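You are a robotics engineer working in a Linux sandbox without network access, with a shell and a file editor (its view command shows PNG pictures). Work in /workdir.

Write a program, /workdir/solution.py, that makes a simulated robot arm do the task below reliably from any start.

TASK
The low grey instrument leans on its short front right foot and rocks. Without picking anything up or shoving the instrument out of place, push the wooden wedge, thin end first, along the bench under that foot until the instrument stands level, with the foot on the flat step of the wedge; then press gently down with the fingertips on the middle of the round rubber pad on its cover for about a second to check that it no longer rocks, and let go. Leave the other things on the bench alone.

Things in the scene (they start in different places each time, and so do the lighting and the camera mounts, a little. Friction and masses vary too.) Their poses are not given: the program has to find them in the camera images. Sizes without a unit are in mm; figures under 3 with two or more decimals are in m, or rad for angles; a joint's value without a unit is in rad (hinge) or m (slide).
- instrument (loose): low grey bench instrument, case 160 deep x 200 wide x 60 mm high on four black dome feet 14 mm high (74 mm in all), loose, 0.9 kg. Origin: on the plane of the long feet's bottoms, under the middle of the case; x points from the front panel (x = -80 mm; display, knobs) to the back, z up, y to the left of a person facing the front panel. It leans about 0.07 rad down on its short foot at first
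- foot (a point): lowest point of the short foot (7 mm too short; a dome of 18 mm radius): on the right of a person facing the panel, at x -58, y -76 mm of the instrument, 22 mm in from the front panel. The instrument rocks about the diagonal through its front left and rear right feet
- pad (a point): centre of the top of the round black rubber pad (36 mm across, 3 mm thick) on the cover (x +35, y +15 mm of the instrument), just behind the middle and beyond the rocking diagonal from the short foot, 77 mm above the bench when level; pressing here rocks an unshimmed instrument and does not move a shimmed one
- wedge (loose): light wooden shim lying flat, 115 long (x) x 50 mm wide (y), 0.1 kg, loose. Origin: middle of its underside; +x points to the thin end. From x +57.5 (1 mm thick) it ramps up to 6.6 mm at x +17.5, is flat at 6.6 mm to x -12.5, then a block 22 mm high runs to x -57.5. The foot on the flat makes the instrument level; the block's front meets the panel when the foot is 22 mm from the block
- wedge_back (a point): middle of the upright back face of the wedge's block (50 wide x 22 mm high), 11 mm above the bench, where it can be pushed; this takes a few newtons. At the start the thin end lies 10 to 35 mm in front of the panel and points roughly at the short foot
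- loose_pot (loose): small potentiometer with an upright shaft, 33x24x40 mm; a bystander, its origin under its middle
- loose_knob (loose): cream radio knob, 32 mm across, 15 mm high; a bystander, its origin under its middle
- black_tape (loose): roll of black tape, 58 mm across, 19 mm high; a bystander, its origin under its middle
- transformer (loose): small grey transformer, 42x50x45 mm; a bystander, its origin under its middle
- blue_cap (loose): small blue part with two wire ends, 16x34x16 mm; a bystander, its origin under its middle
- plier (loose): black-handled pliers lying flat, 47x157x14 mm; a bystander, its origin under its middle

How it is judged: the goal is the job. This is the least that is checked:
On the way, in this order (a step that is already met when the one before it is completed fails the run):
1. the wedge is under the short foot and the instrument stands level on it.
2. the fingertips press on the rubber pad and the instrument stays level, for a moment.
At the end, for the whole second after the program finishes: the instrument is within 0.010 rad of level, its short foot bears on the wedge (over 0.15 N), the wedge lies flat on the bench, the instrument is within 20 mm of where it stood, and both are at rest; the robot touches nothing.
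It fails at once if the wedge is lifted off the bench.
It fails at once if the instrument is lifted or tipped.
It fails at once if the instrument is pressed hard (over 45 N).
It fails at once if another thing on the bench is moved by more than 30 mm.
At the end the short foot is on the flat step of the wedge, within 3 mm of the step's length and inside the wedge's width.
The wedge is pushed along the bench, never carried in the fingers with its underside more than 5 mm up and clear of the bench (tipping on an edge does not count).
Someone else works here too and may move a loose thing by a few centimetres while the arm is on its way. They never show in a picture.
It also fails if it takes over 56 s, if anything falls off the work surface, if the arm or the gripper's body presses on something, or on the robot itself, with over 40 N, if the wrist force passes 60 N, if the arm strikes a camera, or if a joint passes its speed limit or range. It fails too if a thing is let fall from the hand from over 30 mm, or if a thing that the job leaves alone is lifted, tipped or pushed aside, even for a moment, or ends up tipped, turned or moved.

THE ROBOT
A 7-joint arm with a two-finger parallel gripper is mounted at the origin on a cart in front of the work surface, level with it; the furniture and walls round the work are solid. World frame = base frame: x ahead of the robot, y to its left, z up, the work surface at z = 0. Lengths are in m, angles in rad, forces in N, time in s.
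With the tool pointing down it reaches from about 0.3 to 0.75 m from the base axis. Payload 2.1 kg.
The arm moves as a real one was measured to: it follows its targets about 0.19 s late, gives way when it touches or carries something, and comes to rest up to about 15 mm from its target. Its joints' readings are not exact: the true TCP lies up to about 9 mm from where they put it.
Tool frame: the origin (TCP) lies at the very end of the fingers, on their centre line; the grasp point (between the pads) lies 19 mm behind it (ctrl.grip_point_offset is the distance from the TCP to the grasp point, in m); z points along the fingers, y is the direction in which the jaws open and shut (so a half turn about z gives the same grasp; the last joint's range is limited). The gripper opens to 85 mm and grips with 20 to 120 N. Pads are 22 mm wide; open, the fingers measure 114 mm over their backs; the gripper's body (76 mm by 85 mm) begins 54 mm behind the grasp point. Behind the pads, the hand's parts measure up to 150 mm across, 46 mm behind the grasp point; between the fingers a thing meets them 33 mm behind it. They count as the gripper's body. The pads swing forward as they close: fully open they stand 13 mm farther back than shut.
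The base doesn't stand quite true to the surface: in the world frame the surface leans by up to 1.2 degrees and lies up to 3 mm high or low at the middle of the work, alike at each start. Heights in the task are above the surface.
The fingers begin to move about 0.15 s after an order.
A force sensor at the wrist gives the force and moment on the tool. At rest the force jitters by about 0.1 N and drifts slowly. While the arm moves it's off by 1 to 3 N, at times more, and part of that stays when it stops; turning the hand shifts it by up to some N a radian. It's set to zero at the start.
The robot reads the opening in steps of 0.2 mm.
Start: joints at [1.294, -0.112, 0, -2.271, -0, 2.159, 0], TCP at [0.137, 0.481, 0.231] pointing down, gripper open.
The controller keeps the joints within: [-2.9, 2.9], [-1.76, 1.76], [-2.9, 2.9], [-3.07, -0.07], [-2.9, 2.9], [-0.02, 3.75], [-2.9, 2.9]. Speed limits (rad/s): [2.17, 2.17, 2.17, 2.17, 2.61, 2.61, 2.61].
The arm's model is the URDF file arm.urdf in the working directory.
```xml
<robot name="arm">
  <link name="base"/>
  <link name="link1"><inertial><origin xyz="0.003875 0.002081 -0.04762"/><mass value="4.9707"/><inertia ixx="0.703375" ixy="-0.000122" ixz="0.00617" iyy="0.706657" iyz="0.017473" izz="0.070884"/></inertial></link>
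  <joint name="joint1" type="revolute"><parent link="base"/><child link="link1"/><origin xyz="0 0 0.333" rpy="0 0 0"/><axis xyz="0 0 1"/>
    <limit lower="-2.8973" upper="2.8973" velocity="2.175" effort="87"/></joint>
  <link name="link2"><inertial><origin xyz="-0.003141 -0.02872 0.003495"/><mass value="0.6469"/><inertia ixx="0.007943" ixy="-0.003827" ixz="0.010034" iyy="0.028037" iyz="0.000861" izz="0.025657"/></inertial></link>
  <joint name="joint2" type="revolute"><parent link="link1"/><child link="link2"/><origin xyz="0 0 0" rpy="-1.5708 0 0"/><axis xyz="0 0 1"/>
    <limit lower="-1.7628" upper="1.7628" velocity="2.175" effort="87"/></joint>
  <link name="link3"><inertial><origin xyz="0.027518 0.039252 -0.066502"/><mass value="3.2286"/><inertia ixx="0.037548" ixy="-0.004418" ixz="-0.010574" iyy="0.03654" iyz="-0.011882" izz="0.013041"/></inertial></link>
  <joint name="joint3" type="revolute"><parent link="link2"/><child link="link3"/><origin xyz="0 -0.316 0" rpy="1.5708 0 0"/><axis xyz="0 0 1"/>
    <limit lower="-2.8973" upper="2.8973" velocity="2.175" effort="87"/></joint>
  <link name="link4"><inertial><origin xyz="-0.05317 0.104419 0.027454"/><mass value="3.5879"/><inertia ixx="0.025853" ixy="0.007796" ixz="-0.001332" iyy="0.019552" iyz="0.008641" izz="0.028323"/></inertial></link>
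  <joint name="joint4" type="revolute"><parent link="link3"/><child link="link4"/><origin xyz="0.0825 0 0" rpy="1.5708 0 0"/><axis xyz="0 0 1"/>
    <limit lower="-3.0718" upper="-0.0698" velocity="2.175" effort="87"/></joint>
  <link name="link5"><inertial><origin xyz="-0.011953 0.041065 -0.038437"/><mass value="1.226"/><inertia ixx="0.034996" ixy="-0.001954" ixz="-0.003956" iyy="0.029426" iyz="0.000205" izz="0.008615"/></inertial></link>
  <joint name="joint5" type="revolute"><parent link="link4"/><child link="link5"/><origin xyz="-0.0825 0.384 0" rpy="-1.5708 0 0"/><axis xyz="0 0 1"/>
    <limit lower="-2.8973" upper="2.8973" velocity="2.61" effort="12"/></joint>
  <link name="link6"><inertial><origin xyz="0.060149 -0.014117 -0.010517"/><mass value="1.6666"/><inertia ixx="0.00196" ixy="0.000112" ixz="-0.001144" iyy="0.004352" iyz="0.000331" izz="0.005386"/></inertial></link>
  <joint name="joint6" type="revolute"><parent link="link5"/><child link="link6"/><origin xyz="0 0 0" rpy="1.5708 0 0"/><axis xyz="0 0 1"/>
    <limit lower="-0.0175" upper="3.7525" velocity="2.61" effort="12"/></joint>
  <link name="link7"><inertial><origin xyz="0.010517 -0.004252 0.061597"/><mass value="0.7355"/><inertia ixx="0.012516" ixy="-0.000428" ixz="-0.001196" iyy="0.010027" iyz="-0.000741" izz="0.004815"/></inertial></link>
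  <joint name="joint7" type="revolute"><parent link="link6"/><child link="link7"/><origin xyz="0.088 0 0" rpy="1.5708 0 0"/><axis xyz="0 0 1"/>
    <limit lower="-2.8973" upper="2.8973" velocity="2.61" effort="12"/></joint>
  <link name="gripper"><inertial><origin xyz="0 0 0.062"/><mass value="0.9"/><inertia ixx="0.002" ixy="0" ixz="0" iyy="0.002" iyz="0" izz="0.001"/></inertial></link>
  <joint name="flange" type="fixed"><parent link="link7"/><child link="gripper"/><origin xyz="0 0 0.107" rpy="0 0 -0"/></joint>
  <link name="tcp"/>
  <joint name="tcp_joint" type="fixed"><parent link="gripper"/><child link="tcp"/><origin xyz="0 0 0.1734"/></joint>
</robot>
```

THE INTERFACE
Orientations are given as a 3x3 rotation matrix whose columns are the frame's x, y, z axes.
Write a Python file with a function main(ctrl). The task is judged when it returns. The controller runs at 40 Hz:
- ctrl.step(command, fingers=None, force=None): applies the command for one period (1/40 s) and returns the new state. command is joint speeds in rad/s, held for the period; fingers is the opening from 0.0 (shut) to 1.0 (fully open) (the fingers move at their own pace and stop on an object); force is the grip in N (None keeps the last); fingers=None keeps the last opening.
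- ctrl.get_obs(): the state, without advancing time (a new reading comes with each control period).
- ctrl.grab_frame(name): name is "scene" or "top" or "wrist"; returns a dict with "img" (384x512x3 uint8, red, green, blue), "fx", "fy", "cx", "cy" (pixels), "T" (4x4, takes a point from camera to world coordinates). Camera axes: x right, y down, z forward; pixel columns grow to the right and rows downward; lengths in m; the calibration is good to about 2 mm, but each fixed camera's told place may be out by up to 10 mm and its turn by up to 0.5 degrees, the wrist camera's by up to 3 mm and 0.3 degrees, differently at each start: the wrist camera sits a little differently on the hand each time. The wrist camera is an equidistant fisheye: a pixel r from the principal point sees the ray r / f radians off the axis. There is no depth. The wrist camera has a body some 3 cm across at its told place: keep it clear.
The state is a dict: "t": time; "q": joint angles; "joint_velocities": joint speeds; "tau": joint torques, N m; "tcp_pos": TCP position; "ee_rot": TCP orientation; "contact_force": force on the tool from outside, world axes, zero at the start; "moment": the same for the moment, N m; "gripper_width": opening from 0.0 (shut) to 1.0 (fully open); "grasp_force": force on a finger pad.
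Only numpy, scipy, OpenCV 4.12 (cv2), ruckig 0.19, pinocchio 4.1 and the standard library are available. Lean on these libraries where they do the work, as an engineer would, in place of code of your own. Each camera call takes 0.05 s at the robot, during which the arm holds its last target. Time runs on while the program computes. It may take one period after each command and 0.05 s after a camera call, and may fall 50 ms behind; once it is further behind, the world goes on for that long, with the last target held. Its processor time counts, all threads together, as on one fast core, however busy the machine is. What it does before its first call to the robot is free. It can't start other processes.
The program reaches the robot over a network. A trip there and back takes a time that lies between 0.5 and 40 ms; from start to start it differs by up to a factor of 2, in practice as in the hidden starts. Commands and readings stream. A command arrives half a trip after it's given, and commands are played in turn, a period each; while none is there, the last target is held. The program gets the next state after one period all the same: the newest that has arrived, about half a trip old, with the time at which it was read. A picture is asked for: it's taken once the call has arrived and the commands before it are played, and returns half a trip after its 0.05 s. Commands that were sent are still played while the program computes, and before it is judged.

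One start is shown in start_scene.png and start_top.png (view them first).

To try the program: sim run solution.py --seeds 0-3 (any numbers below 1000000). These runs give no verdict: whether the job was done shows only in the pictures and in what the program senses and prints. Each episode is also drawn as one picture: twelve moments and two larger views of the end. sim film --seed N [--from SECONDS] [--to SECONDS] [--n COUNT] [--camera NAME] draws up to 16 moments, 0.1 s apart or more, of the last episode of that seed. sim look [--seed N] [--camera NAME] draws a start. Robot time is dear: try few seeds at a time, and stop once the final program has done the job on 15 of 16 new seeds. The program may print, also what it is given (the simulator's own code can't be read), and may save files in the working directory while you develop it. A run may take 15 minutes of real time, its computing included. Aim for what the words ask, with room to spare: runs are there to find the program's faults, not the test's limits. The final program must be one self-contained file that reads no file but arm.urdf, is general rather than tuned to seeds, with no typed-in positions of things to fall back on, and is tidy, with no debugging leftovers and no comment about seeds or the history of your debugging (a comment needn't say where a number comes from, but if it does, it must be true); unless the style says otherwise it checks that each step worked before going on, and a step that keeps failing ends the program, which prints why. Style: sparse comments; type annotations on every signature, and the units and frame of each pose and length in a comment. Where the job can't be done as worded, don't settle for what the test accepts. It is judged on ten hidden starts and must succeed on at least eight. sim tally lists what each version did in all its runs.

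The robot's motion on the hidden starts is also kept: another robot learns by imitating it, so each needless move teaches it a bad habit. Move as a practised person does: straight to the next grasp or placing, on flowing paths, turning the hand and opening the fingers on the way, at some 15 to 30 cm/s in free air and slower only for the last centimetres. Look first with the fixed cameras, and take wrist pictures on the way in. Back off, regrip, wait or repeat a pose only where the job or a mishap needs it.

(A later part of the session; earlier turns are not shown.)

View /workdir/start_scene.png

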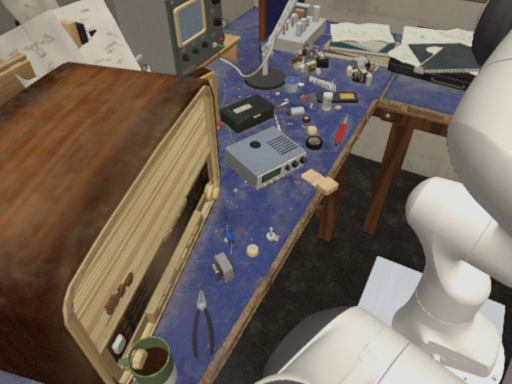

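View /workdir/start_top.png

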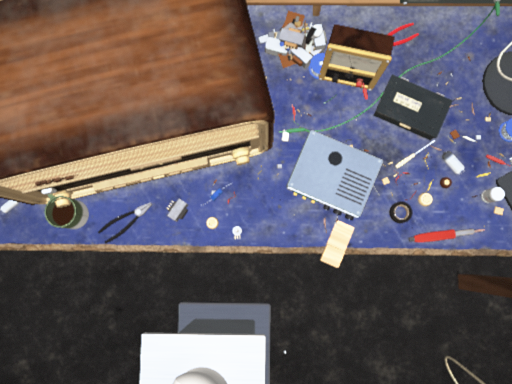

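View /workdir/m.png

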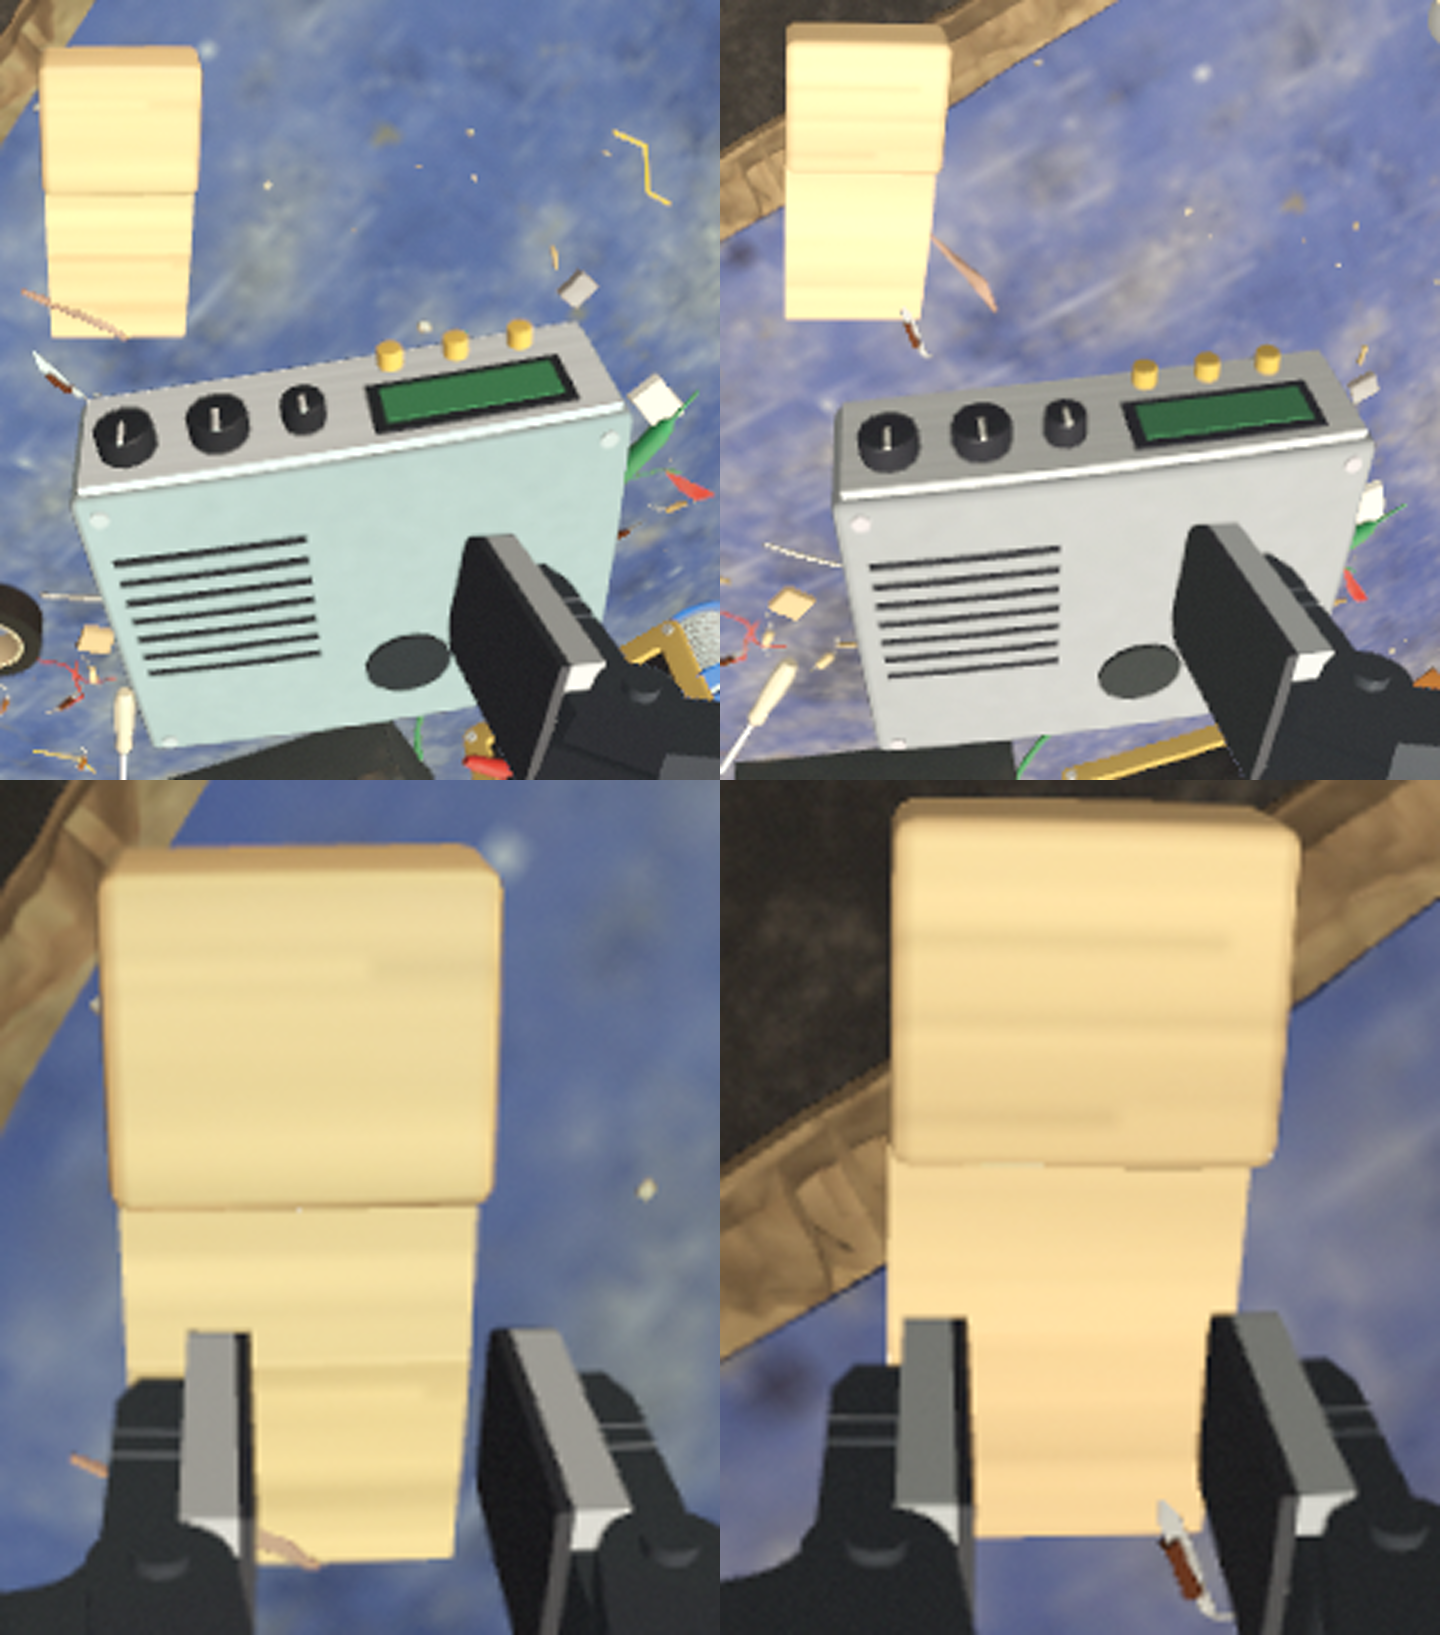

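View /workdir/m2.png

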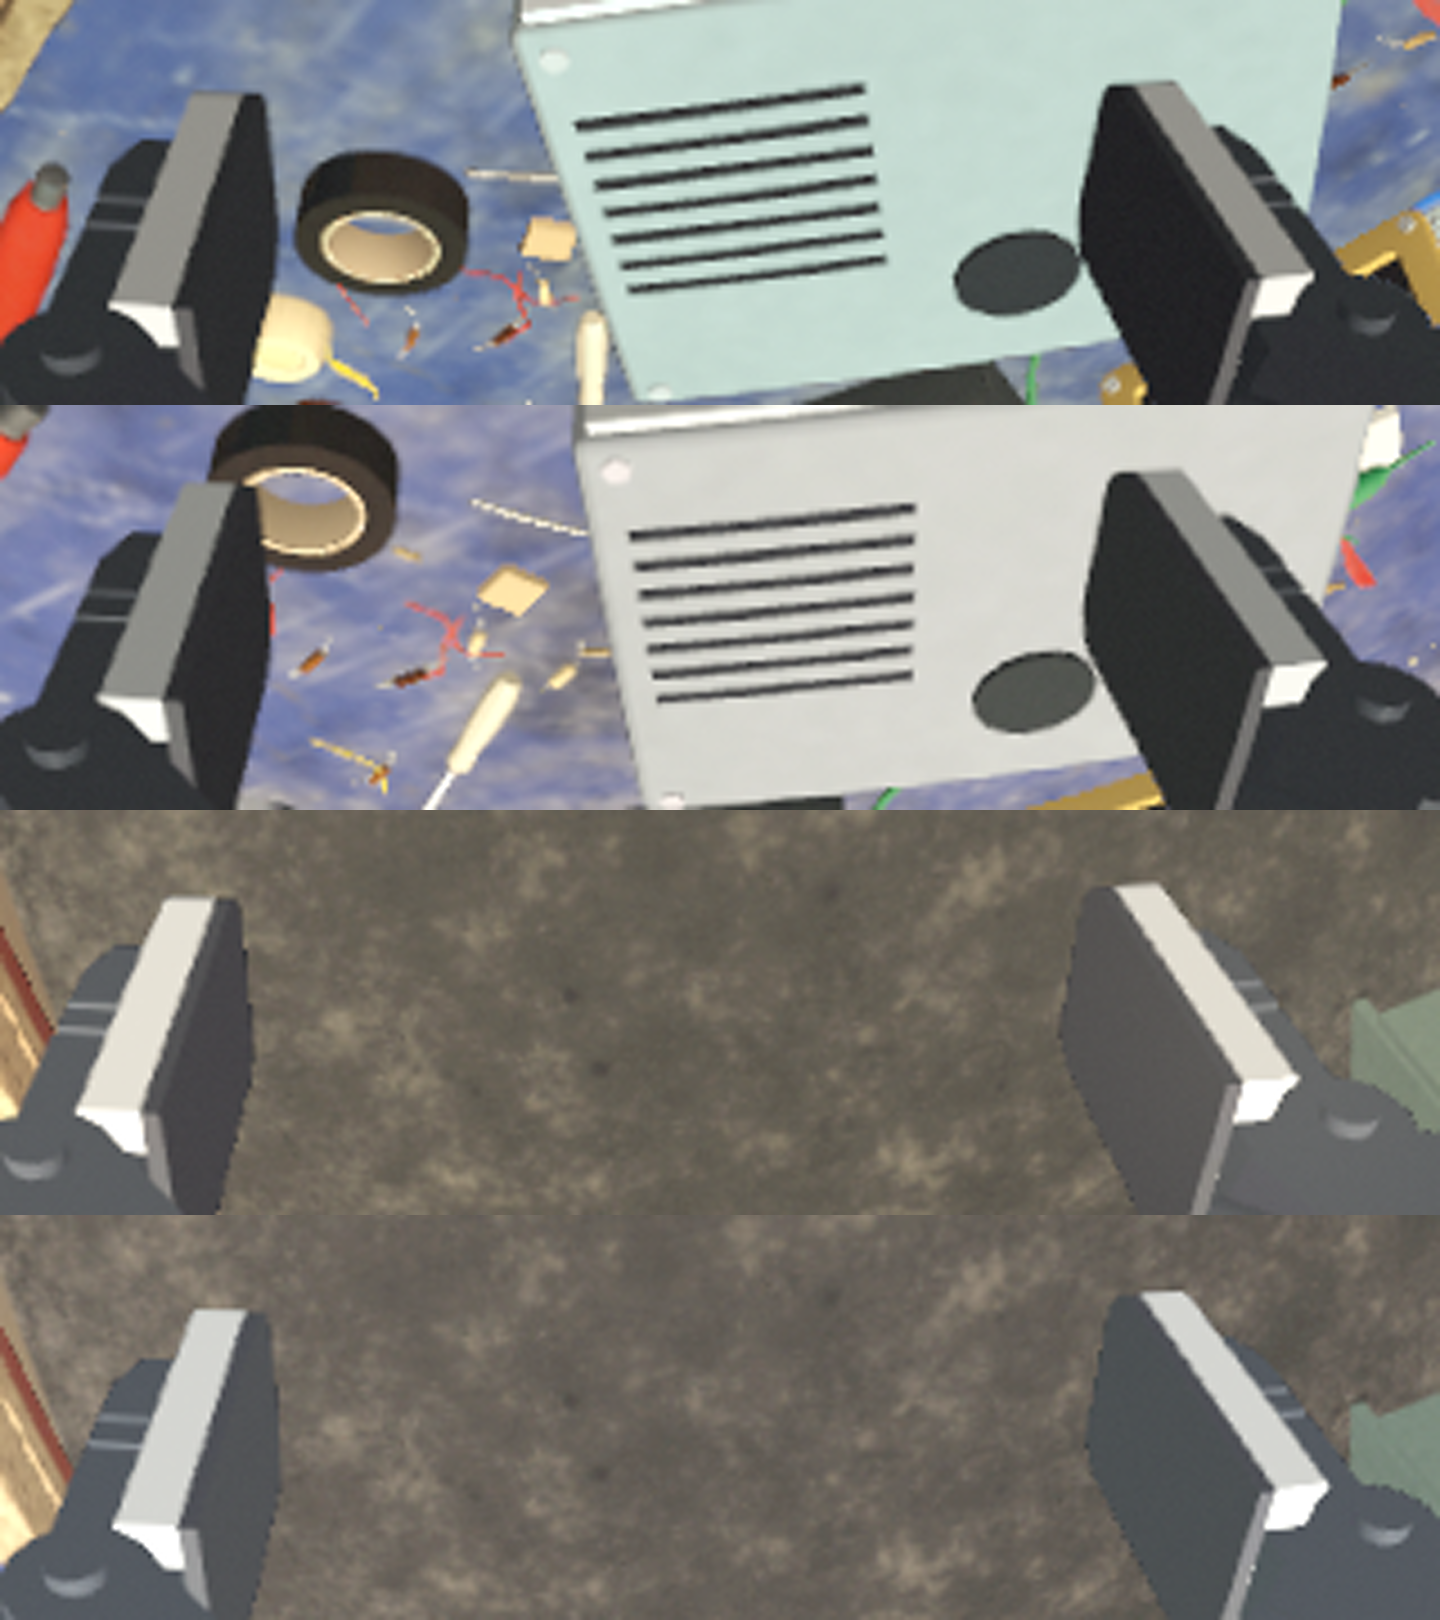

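```bash
cd /workdir; cat > vis.py <<'E'
"""Shim a rocking instrument: push the wedge under its short foot, then test it at the pad.

Lengths are in m, angles in rad, forces in N and times in s. A pose is a 4x4 matrix from the
thing's own frame to the world (base) frame, unless its comment names another frame.
"""
from __future__ import annotations

from dataclasses import dataclass
from typing import Any, Callable, Sequence

import cv2
import numpy as np
import pinocchio as pin
from numpy.typing import ArrayLike
from scipy.interpolate import CubicSpline

Array = np.ndarray
EX, EY, EZ = np.eye(3)

# Instrument frame, m.
PANEL_X, HALF_CASE, CASE_BOTTOM, COVER_Z = -0.080, 0.100, 0.014, 0.074
FOOT = np.array([-0.058, -0.076, 0.007])
PAD, PAD_RADIUS = np.array([0.035, 0.015, 0.077]), 0.018
VENTS = [(x - 0.002, x + 0.002, -0.090, -0.020) for x in -0.046 + 0.011 * np.arange(7)]  # x0, x1, y0, y1
DISPLAY = (0.007, 0.089, 0.039, 0.067)  # y0, y1, z0, z1 of its black frame
ROCK_AXIS = np.array([0.058, -0.076, 0.0]) / np.hypot(0.058, 0.076)
LEAN = pin.exp3(ROCK_AXIS * -FOOT[2] / np.cross(ROCK_AXIS, FOOT)[2])  # unshimmed, in the level frame

# Wedge frame, m.
BACK_X, BLOCK_X, RAMP_X, TIP_X = -0.0575, -0.0125, 0.0175, 0.0575
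HALF_WEDGE, BLOCK_Z, STEP_Z, TIP_Z = 0.025, 0.022, 0.0066, 0.001

# Tool frame, m.
HALF_FINGER, MAX_OPENING = 0.011, 0.085


class Failure(Exception):
    """A step that cannot be completed."""


def pose(position: ArrayLike = (0, 0, 0), yaw: float = 0.0, rotation: Array = np.eye(3)) -> Array:
    """Pose from a position (m, parent frame) and a yaw (rad) applied after `rotation`."""
    result = np.eye(4)
    result[:3, :3] = pin.exp3(EZ * yaw) @ rotation
    result[:3, 3] = position
    return result


def apply(transform: Array, points: ArrayLike) -> Array:
    """Points (m) taken from a pose's own frame to its parent frame."""
    return np.asarray(points) @ transform[:3, :3].T + transform[:3, 3]


def yaw_of(transform: Array) -> float:
    return float(np.arctan2(transform[1, 0], transform[0, 0]))


def unit(vectors: Array) -> Array:
    return vectors / np.linalg.norm(vectors, axis=-1, keepdims=True)


# ---------------------------------------------------------------- vision

class View:
    """A picture, its camera pose (world) and the pixels that the hand hides."""

    def __init__(self, frame: dict[str, Any], camera: Array, fisheye: bool) -> None:
        self.frame, self.camera, self.fisheye = frame, camera, fisheye
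        self.red = frame["img"][..., 0].astype(np.float32)  # everything of interest contrasts in red
        self.clear = np.ones_like(self.red)

    def project(self, points: Array) -> Array:
        """Pixels of world points (m)."""
        local = (points - self.camera[:3, 3]) @ self.camera[:3, :3]
        radius = np.hypot(local[..., 0], local[..., 1]) + 1e-9
        scale = np.arctan2(radius, local[..., 2]) / radius if self.fisheye else 1 / local[..., 2]
        f = self.frame
        return (local[..., :2] * scale[..., None] * (f["fx"], f["fy"]) + (f["cx"], f["cy"])).astype(np.float32)

    def sample(self, grid: Array) -> tuple[Array, Array]:
        """Brightness and visibility at a 2-D grid of world points (m)."""
        pixels = self.project(grid)
        return (cv2.remap(self.red, pixels, None, cv2.INTER_CUBIC),
                cv2.remap(self.clear, pixels, None, cv2.INTER_LINEAR) > 0.99)

    def hide(self, corners: Array) -> None:
        """Mask the convex body with these world corners (m)."""
        cv2.fillConvexPoly(self.clear, cv2.convexHull(self.project(corners).astype(np.int32)), 0)


def edge(start: ArrayLike, end: ArrayLike, face: Array, dark: Array,
         beyond: Array | None = None, rounding: float = 0.0) -> Array:
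    """Samples of an edge, in m in the model's frame: point, tangent, face, beyond, rounding.

    The edge lies on the face with normal `face` and the picture gets darker towards `dark`.
    It shows while that face is turned to the camera and the face `beyond` it is not.
    """
    start, end = np.asarray(start, float), np.asarray(end, float)
    count = max(1, round(np.linalg.norm(end - start) / 0.006))
    points = start + np.outer((np.arange(count) + 0.5) / count, end - start) - rounding * (face + dark)
    tangent = unit(end - start) * np.sign(np.cross(face, dark) @ (end - start))
    rest = np.r_[tangent, face, -face if beyond is None else beyond, rounding]
    return np.c_[points, np.tile(rest, (count, 1))]


def rim(start: ArrayLike, end: ArrayLike, face: Array, other: Array, rounding: float = 0.0) -> Array:
    """Outline where two faces of a bright body meet (m, model frame)."""
    return np.vstack([edge(start, end, a, b, b, rounding) for a, b in ((face, other), (other, face))])


def patch(corners: Sequence[ArrayLike], face: Array, bright: bool = False) -> Array:
    """Border of a flat convex patch (m, model frame)."""
    ring = np.asarray(corners, float)
    sides = []
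    for start, end in zip(ring, np.roll(ring, -1, axis=0)):
        inward = unit(np.cross(face, end - start))
        inward *= np.sign(inward @ (ring.mean(axis=0) - start))
        sides.append(edge(start, end, face, -inward if bright else inward))
    return np.vstack(sides)


def instrument_edges() -> Array:
    x, y, z, r = -PANEL_X, HALF_CASE, COVER_Z, 0.003
    angles = np.linspace(0, 2 * np.pi, 30, endpoint=False)
    y0, y1, z0, z1 = DISPLAY
    parts = [patch([(a, c, z), (b, c, z), (b, d, z), (a, d, z)], EZ) for a, b, c, d in VENTS]
    parts += [patch(PAD + PAD_RADIUS * np.c_[np.cos(angles), np.sin(angles), 0 * angles] - 0.001 * EZ, EZ),
              patch([(-x, y0, z0), (-x, y1, z0), (-x, y1, z1), (-x, y0, z1)], -EX),
              rim((x, r - y, z), (x, y - r, z), EZ, EX, r),
              rim((-x, r - y, CASE_BOTTOM), (-x, y - r, CASE_BOTTOM), -EX, -EZ)]
    parts += [rim((r - x, s * y, z), (x - r, s * y, z), EZ, s * EY, r) for s in (-1, 1)]
    return np.vstack(parts)


def wedge_edges() -> Array:
    y, r = HALF_WEDGE, 0.002
    parts = [rim((TIP_X, -y, TIP_Z), (TIP_X, y, TIP_Z), EZ, EX),
             rim((BACK_X, r - y, 0), (BACK_X, y - r, 0), -EX, -EZ, r),
             rim((BACK_X, r - y, BLOCK_Z), (BACK_X, y - r, BLOCK_Z), EZ, -EX, r)]
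    for s in (-1, 1):
        parts += [rim((BACK_X + r, s * y, BLOCK_Z), (BLOCK_X - r, s * y, BLOCK_Z), EZ, s * EY, r),
                  rim((0, s * y, STEP_Z), (RAMP_X, s * y, STEP_Z), EZ, s * EY),
                  rim((RAMP_X, s * y, STEP_Z), (TIP_X, s * y, TIP_Z), EZ, s * EY),
                  rim((BACK_X + r, s * y, 0), (TIP_X, s * y, 0), s * EY, -EZ)]
    return np.vstack(parts)


def finger_edges() -> Array:
    """The pale sides of the fully open pads that face the wrist camera (m, tool frame)."""
    x, (y0, y1), (z0, z1) = -HALF_FINGER, (0.0438, 0.0500), (-0.013, -0.0505)
    return np.vstack([patch([(x, s * y0, z0), (x, s * y1, z0), (x, s * y1, z1), (x, s * y0, z1)], -EX, True)
                      for s in (-1, 1)])


def measure_edges(view: View, edges: Array, where: Array, reach: int) -> tuple[Array, Array, Array]:
    """Offsets (pixels) of the visible edges from pose `where`, their Jacobian, and which were found."""
    eye = apply(np.linalg.inv(where), view.camera[:3, 3])
    sight = unit(eye - edges[:, :3])
    shows = ((sight * edges[:, 6:9]).sum(1) > 0.02) & ((sight * edges[:, 9:12]).sum(1) <= 0.02)
    edges, sight = edges[shows], sight[shows]
    normals = unit(np.cross(edges[:, 3:6], sight))
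    points = edges[:, :3] + edges[:, 12:] * normals
    pixel = np.linalg.norm(eye - points, axis=1, keepdims=True) / view.frame["fx"]
    steps = np.arange(-reach - 1.5, reach + 1.6, 0.5)
    profiles, clear = view.sample(apply(where, points[:, None] + steps[:, None] * (normals * pixel)[:, None]))
    drop = profiles[:, :-2] - profiles[:, 2:]
    best = 1 + np.argmax(drop[:, 1:-1] * np.exp(-0.5 * (steps[2:-2] / (reach + 1)) ** 2), axis=1)
    left, peak, right = (drop[np.arange(len(best)), best + k] for k in (-1, 0, 1))
    offsets = steps[best + 1] + 0.25 * np.clip((left - right) / np.minimum(left - 2 * peak + right, -1e-6), -2, 2)
    jacobian = np.c_[normals, np.cross(points, normals)] / pixel
    seen = clear.all(axis=1)
    return offsets[seen], jacobian[seen], peak[seen] > 8


def fit_edges(view: View, edges: Array, guess: Array, spread: ArrayLike,
              reaches: Sequence[int] = (5, 3, 2, 2, 2)) -> tuple[Array, float]:
    """Refine a pose; also returns the share of edge samples that then lie within a pixel.

    `spread` is the guess's standard deviation along and about its own axes (m, rad).
    """
    stiffness = np.diag(1 / np.square(spread))
    shift, where, share = np.zeros(6), guess, 0.0
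    for reach in reaches:
        offsets, jacobian, found = measure_edges(view, edges, where, reach)
        if found.sum() < 10:
            return guess, 0.0
        change = np.zeros(6)
        for scale in (reach / 2, reach / 3, reach / 4):
            weighted = jacobian.T * found / (1 + ((offsets - jacobian @ change) / scale) ** 2) ** 2
            change = np.linalg.solve(weighted @ jacobian + stiffness, weighted @ offsets - stiffness @ shift)
        shift += change
        where = guess @ pose(shift[:3], rotation=pin.exp3(shift[3:]))
        share = float(np.mean(found & (np.abs(offsets - jacobian @ change) < 1)))
    return where, share


CELL = 0.002  # m per cell of a plan view


def plan_grid(half_x: float, half_y: float) -> Array:
    """Cell centres (m) of a plan view about the origin of its frame."""
    x, y = (CELL * np.arange(-round(h / CELL), round(h / CELL) + 1) for h in (half_x, half_y))
    return np.stack(np.meshgrid(x, y, [0.0], indexing="ij"), axis=-1)[:, :, 0]


@dataclass
class Model:
    """A thing's edges, and a square plan of its brightness at `height` (m, own frame)."""
    edges: Array
    plan: Array
    height: float


def instrument_model() -> Model:
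    x, y, _ = np.moveaxis(plan_grid(0.14, 0.14), -1, 0)
    plan = np.where((abs(x) < -PANEL_X) & (abs(y) < HALF_CASE), 1.0, 0.0)
    plan[np.hypot(x - PAD[0], y - PAD[1]) < PAD_RADIUS] = -2.0
    for x0, x1, y0, y1 in VENTS:
        plan[(x > x0) & (x <= x1) & (y > y0) & (y < y1)] = -1.0
    return Model(instrument_edges(), plan.astype(np.float32), COVER_Z)


def wedge_model() -> Model:
    x, y, _ = np.moveaxis(plan_grid(0.074, 0.074), -1, 0)
    return Model(wedge_edges(), ((abs(x) < TIP_X) & (abs(y) < HALF_WEDGE)).astype(np.float32), TIP_Z * 4)


def search_plan(view: View, model: Model, guess: Array, span: tuple[float, float], turn: float) -> Array:
    """Best match within `span` (m) and `turn` (rad) of the guessed pose, in that pose's x-y plane."""
    middle = len(model.plan) // 2
    grid = plan_grid(span[0] + middle * CELL, span[1] + middle * CELL) + model.height * EZ
    image, clear = view.sample(apply(guess, grid))
    weight = clear.astype(np.float32)
    background = cv2.GaussianBlur(image * weight, (0, 0), 6) / (cv2.GaussianBlur(weight, (0, 0), 6) + 1e-6)
    detail = np.clip(image - background, -40, 40) * weight
    plan = cv2.GaussianBlur(model.plan, (0, 0), 1) - cv2.GaussianBlur(model.plan, (0, 0), 6)
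    matches = []
    for yaw in np.linspace(-turn, turn, 2 * round(turn / 0.07) + 1):
        turned = cv2.warpAffine(plan, cv2.getRotationMatrix2D((middle, middle), np.degrees(yaw), 1), plan.shape)
        _, score, _, (column, row) = cv2.minMaxLoc(cv2.matchTemplate(detail, turned, cv2.TM_CCORR))
        matches.append((score, yaw, *grid[row + middle, column + middle, :2]))
    _, yaw, x, y = max(matches)
    return guess @ pose((x, y, 0), yaw)
E
cat > dbg.py <<'E'
import pickle,glob,time,cv2,numpy as np
np.set_printoptions(precision=2,suppress=True,linewidth=170)
def draw(S,view,items,s=2):
    I=cv2.resize(view.frame['img'][...,::-1],None,fx=s,fy=s,interpolation=cv2.INTER_CUBIC)
    m=cv2.resize(view.clear,None,fx=s,fy=s)<.5; I[m,2]=150
    for E,T in items:
        eye=S.apply(np.linalg.inv(T),view.camera[:3,3]);si=S.unit(eye-E[:,:3])
        sh=((si*E[:,6:9]).sum(1)>.02)&((si*E[:,9:12]).sum(1)<=.02)
        p=E[:,:3]+E[:,12:]*S.unit(np.cross(E[:,3:6],si))
        for u in view.project(S.apply(T,p[sh])): cv2.circle(I,tuple((((u+.5)*s-.5)*16).astype(int)),18,(0,0,255),-1,cv2.LINE_AA,4)
    return I
def fmt(T):
    import pinocchio as pin
    return f"{T[:3,3]*1e3} {pin.rpy.matrixToRpy(T[:3,:3].copy())*1e3}"
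E
cat > t2.py <<'E'
import vis as S
from vis import *
from dbg import *
cv2.setNumThreads(1)
IM,WM=instrument_model(),wedge_model();FE=finger_edges();out=[];rect=[]
for n in (337935,343067):
    d=pickle.load(open(f'data/start_{n}.pkl','rb'));o=d['obs'];v=View(d['wrist'],d['wrist']['T'],True)
    tool=pose(o['tcp_pos'],0,o['ee_rot']);T,sh=fit_edges(v,FE,tool,[.003]*3+[.003]*3,(9,7,5,3,2,2));print('fing',fmt(np.linalg.inv(tool)@T),sh)
out.append(draw(S,v,[(FE,T)]))
for n in ('327545','342360'):
    F,L=pickle.load(open(f'data/p_{n}.pkl','rb'))
    v=View(F[0][2],F[0][2]['T'],False);t=time.time()
    g=search_plan(v,IM,pose((.55,0,0)),(.25,.5),1.5);print(time.time()-t,fmt(g))
    I,sh=fit_edges(v,IM.edges,g@pose(rotation=LEAN),[.01,.01,.002,.01,.01,.1],(2,2,1,1));print('top I',fmt(I@pose(rotation=LEAN.T)),sh)
    B=I@pose(rotation=LEAN.T)
    g=search_plan(v,WM,B@pose((-.16,-.076,0)),(.07,.07),.6)
    W,sh=fit_edges(v,WM.edges,g,[.01,.01,.001,.003,.003,.1],(3,2,2));print('top W',fmt(W),sh,fmt(np.linalg.inv(B)@W))
    o=F[1][1];v=View(F[1][2],F[1][2]['T'],True)
    tool=pose(o['tcp_pos'],0,o['ee_rot']);T,sh=fit_edges(v,FE,tool,[.003]*3+[.003]*3,(9,7,5,3,2,2));print('fing',fmt(np.linalg.inv(tool)@T),sh)
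    for k in (1,8):
        v=View(F[k][2],F[k][2]['T'],True);t=time.time()
        g=search_plan(v,IM,I,(.06,.06),.28)
        I2,sh=fit_edges(v,IM.edges,g,[.01,.01,.01,.02,.02,.1],(8,5,3,2,2,2));B=I2@pose(rotation=LEAN.T);print(k,'I',fmt(B),sh)
        r=np.linalg.inv(B)@W
        g=search_plan(v,WM,B@pose((r[0,3],r[1,3],0),yaw_of(r)),(.06,.06),.35)
        W2,sh=fit_edges(v,WM.edges,g,[.01,.01,.001,.003,.003,.1],(9,5,3,2,2));print(k,'W',fmt(W2),sh,fmt(np.linalg.inv(B)@W2),time.time()-t)
        out.append(draw(S,v,[(IM.edges,I2),(WM.edges,W2)]))
cv2.imwrite('m.png',np.vstack([np.hstack([o[:,280:] for o in out[1:3]]),np.hstack([o[:,280:] for o in out[3:5]])]));cv2.imwrite('m2.png',out[0])
E
python t2.py
```

View /workdir/m.png

```text
fing [ 1.84  1.37 -1.53] [0.2  0.06 0.31] 0.5357142857142857
fing [ 2.25 -1.66 -1.97] [0.12 0.05 0.24] 0.5357142857142857
0.11489725112915039 [ 588. -322.    0.] [   0.      0.   -785.71]
top I [ 591.37 -322.32    0.26] [  -3.22   -0.95 -738.92] 0.8879781420765027
top W [ 430.16 -264.86    0.38] [  -2.89   -1.75 -982.39] 0.98 [-157.87  -66.11    0.06] [   0.     -0.05 -243.47]
fing [ 2.25 -1.25 -1.17] [-0.07 -0.17 -0.2 ] 0.5
1 I [ 595.44 -331.27    6.3 ] [   1.63  -22.4  -738.46] 0.7486338797814208
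1 W [ 432.7  -272.89    3.05] [   6.59  -22.01 -964.54] 1.0 [-159.68  -66.38    0.44] [  -0.02   -0.54 -226.02] 0.02918529510498047
8 I [ 589.71 -334.03    2.84] [ -12.63  -19.2  -741.5 ] 0.7650273224043715
8 W [ 429.1  -276.07    0.75] [  -7.99  -21.62 -968.81] 1.0 [-157.61  -65.74    0.11] [  -0.01   -0.07 -227.27] 0.029066801071166992
0.10427069664001465 [ 566. -336.    0.] [   0.      0.   -428.57]
top I [ 571.25 -336.49    0.36] [   0.28    1.23 -436.42] 0.8705882352941177
top W [ 384.57 -334.07    0.59] [   0.11    1.21 -593.14] 0.8846153846153846 [-170.2   -76.72    0.05] [   0.02   -0.05 -156.73]
fing [-0.25 -1.1  -2.11] [-0.14  0.   -0.02] 0.4642857142857143
1 I [ 578.85 -336.67    5.06] [ -11.91  -17.84 -446.33] 0.7868852459016393
1 W [ 389.19 -332.83    3.34] [  -8.62  -20.16 -619.88] 1.0 [-172.74  -78.42    0.43] [   0.03   -0.53 -173.54] 0.028322458267211914
8 I [ 574.29 -337.59    3.14] [ -28.17  -17.13 -446.87] 0.7786885245901639
8 W [ 387.14 -333.74    2.56] [ -24.74  -21.78 -619.61] 1.0 [-170.42  -77.44    0.16] [   0.06   -0.06 -172.77] 0.028382062911987305
```

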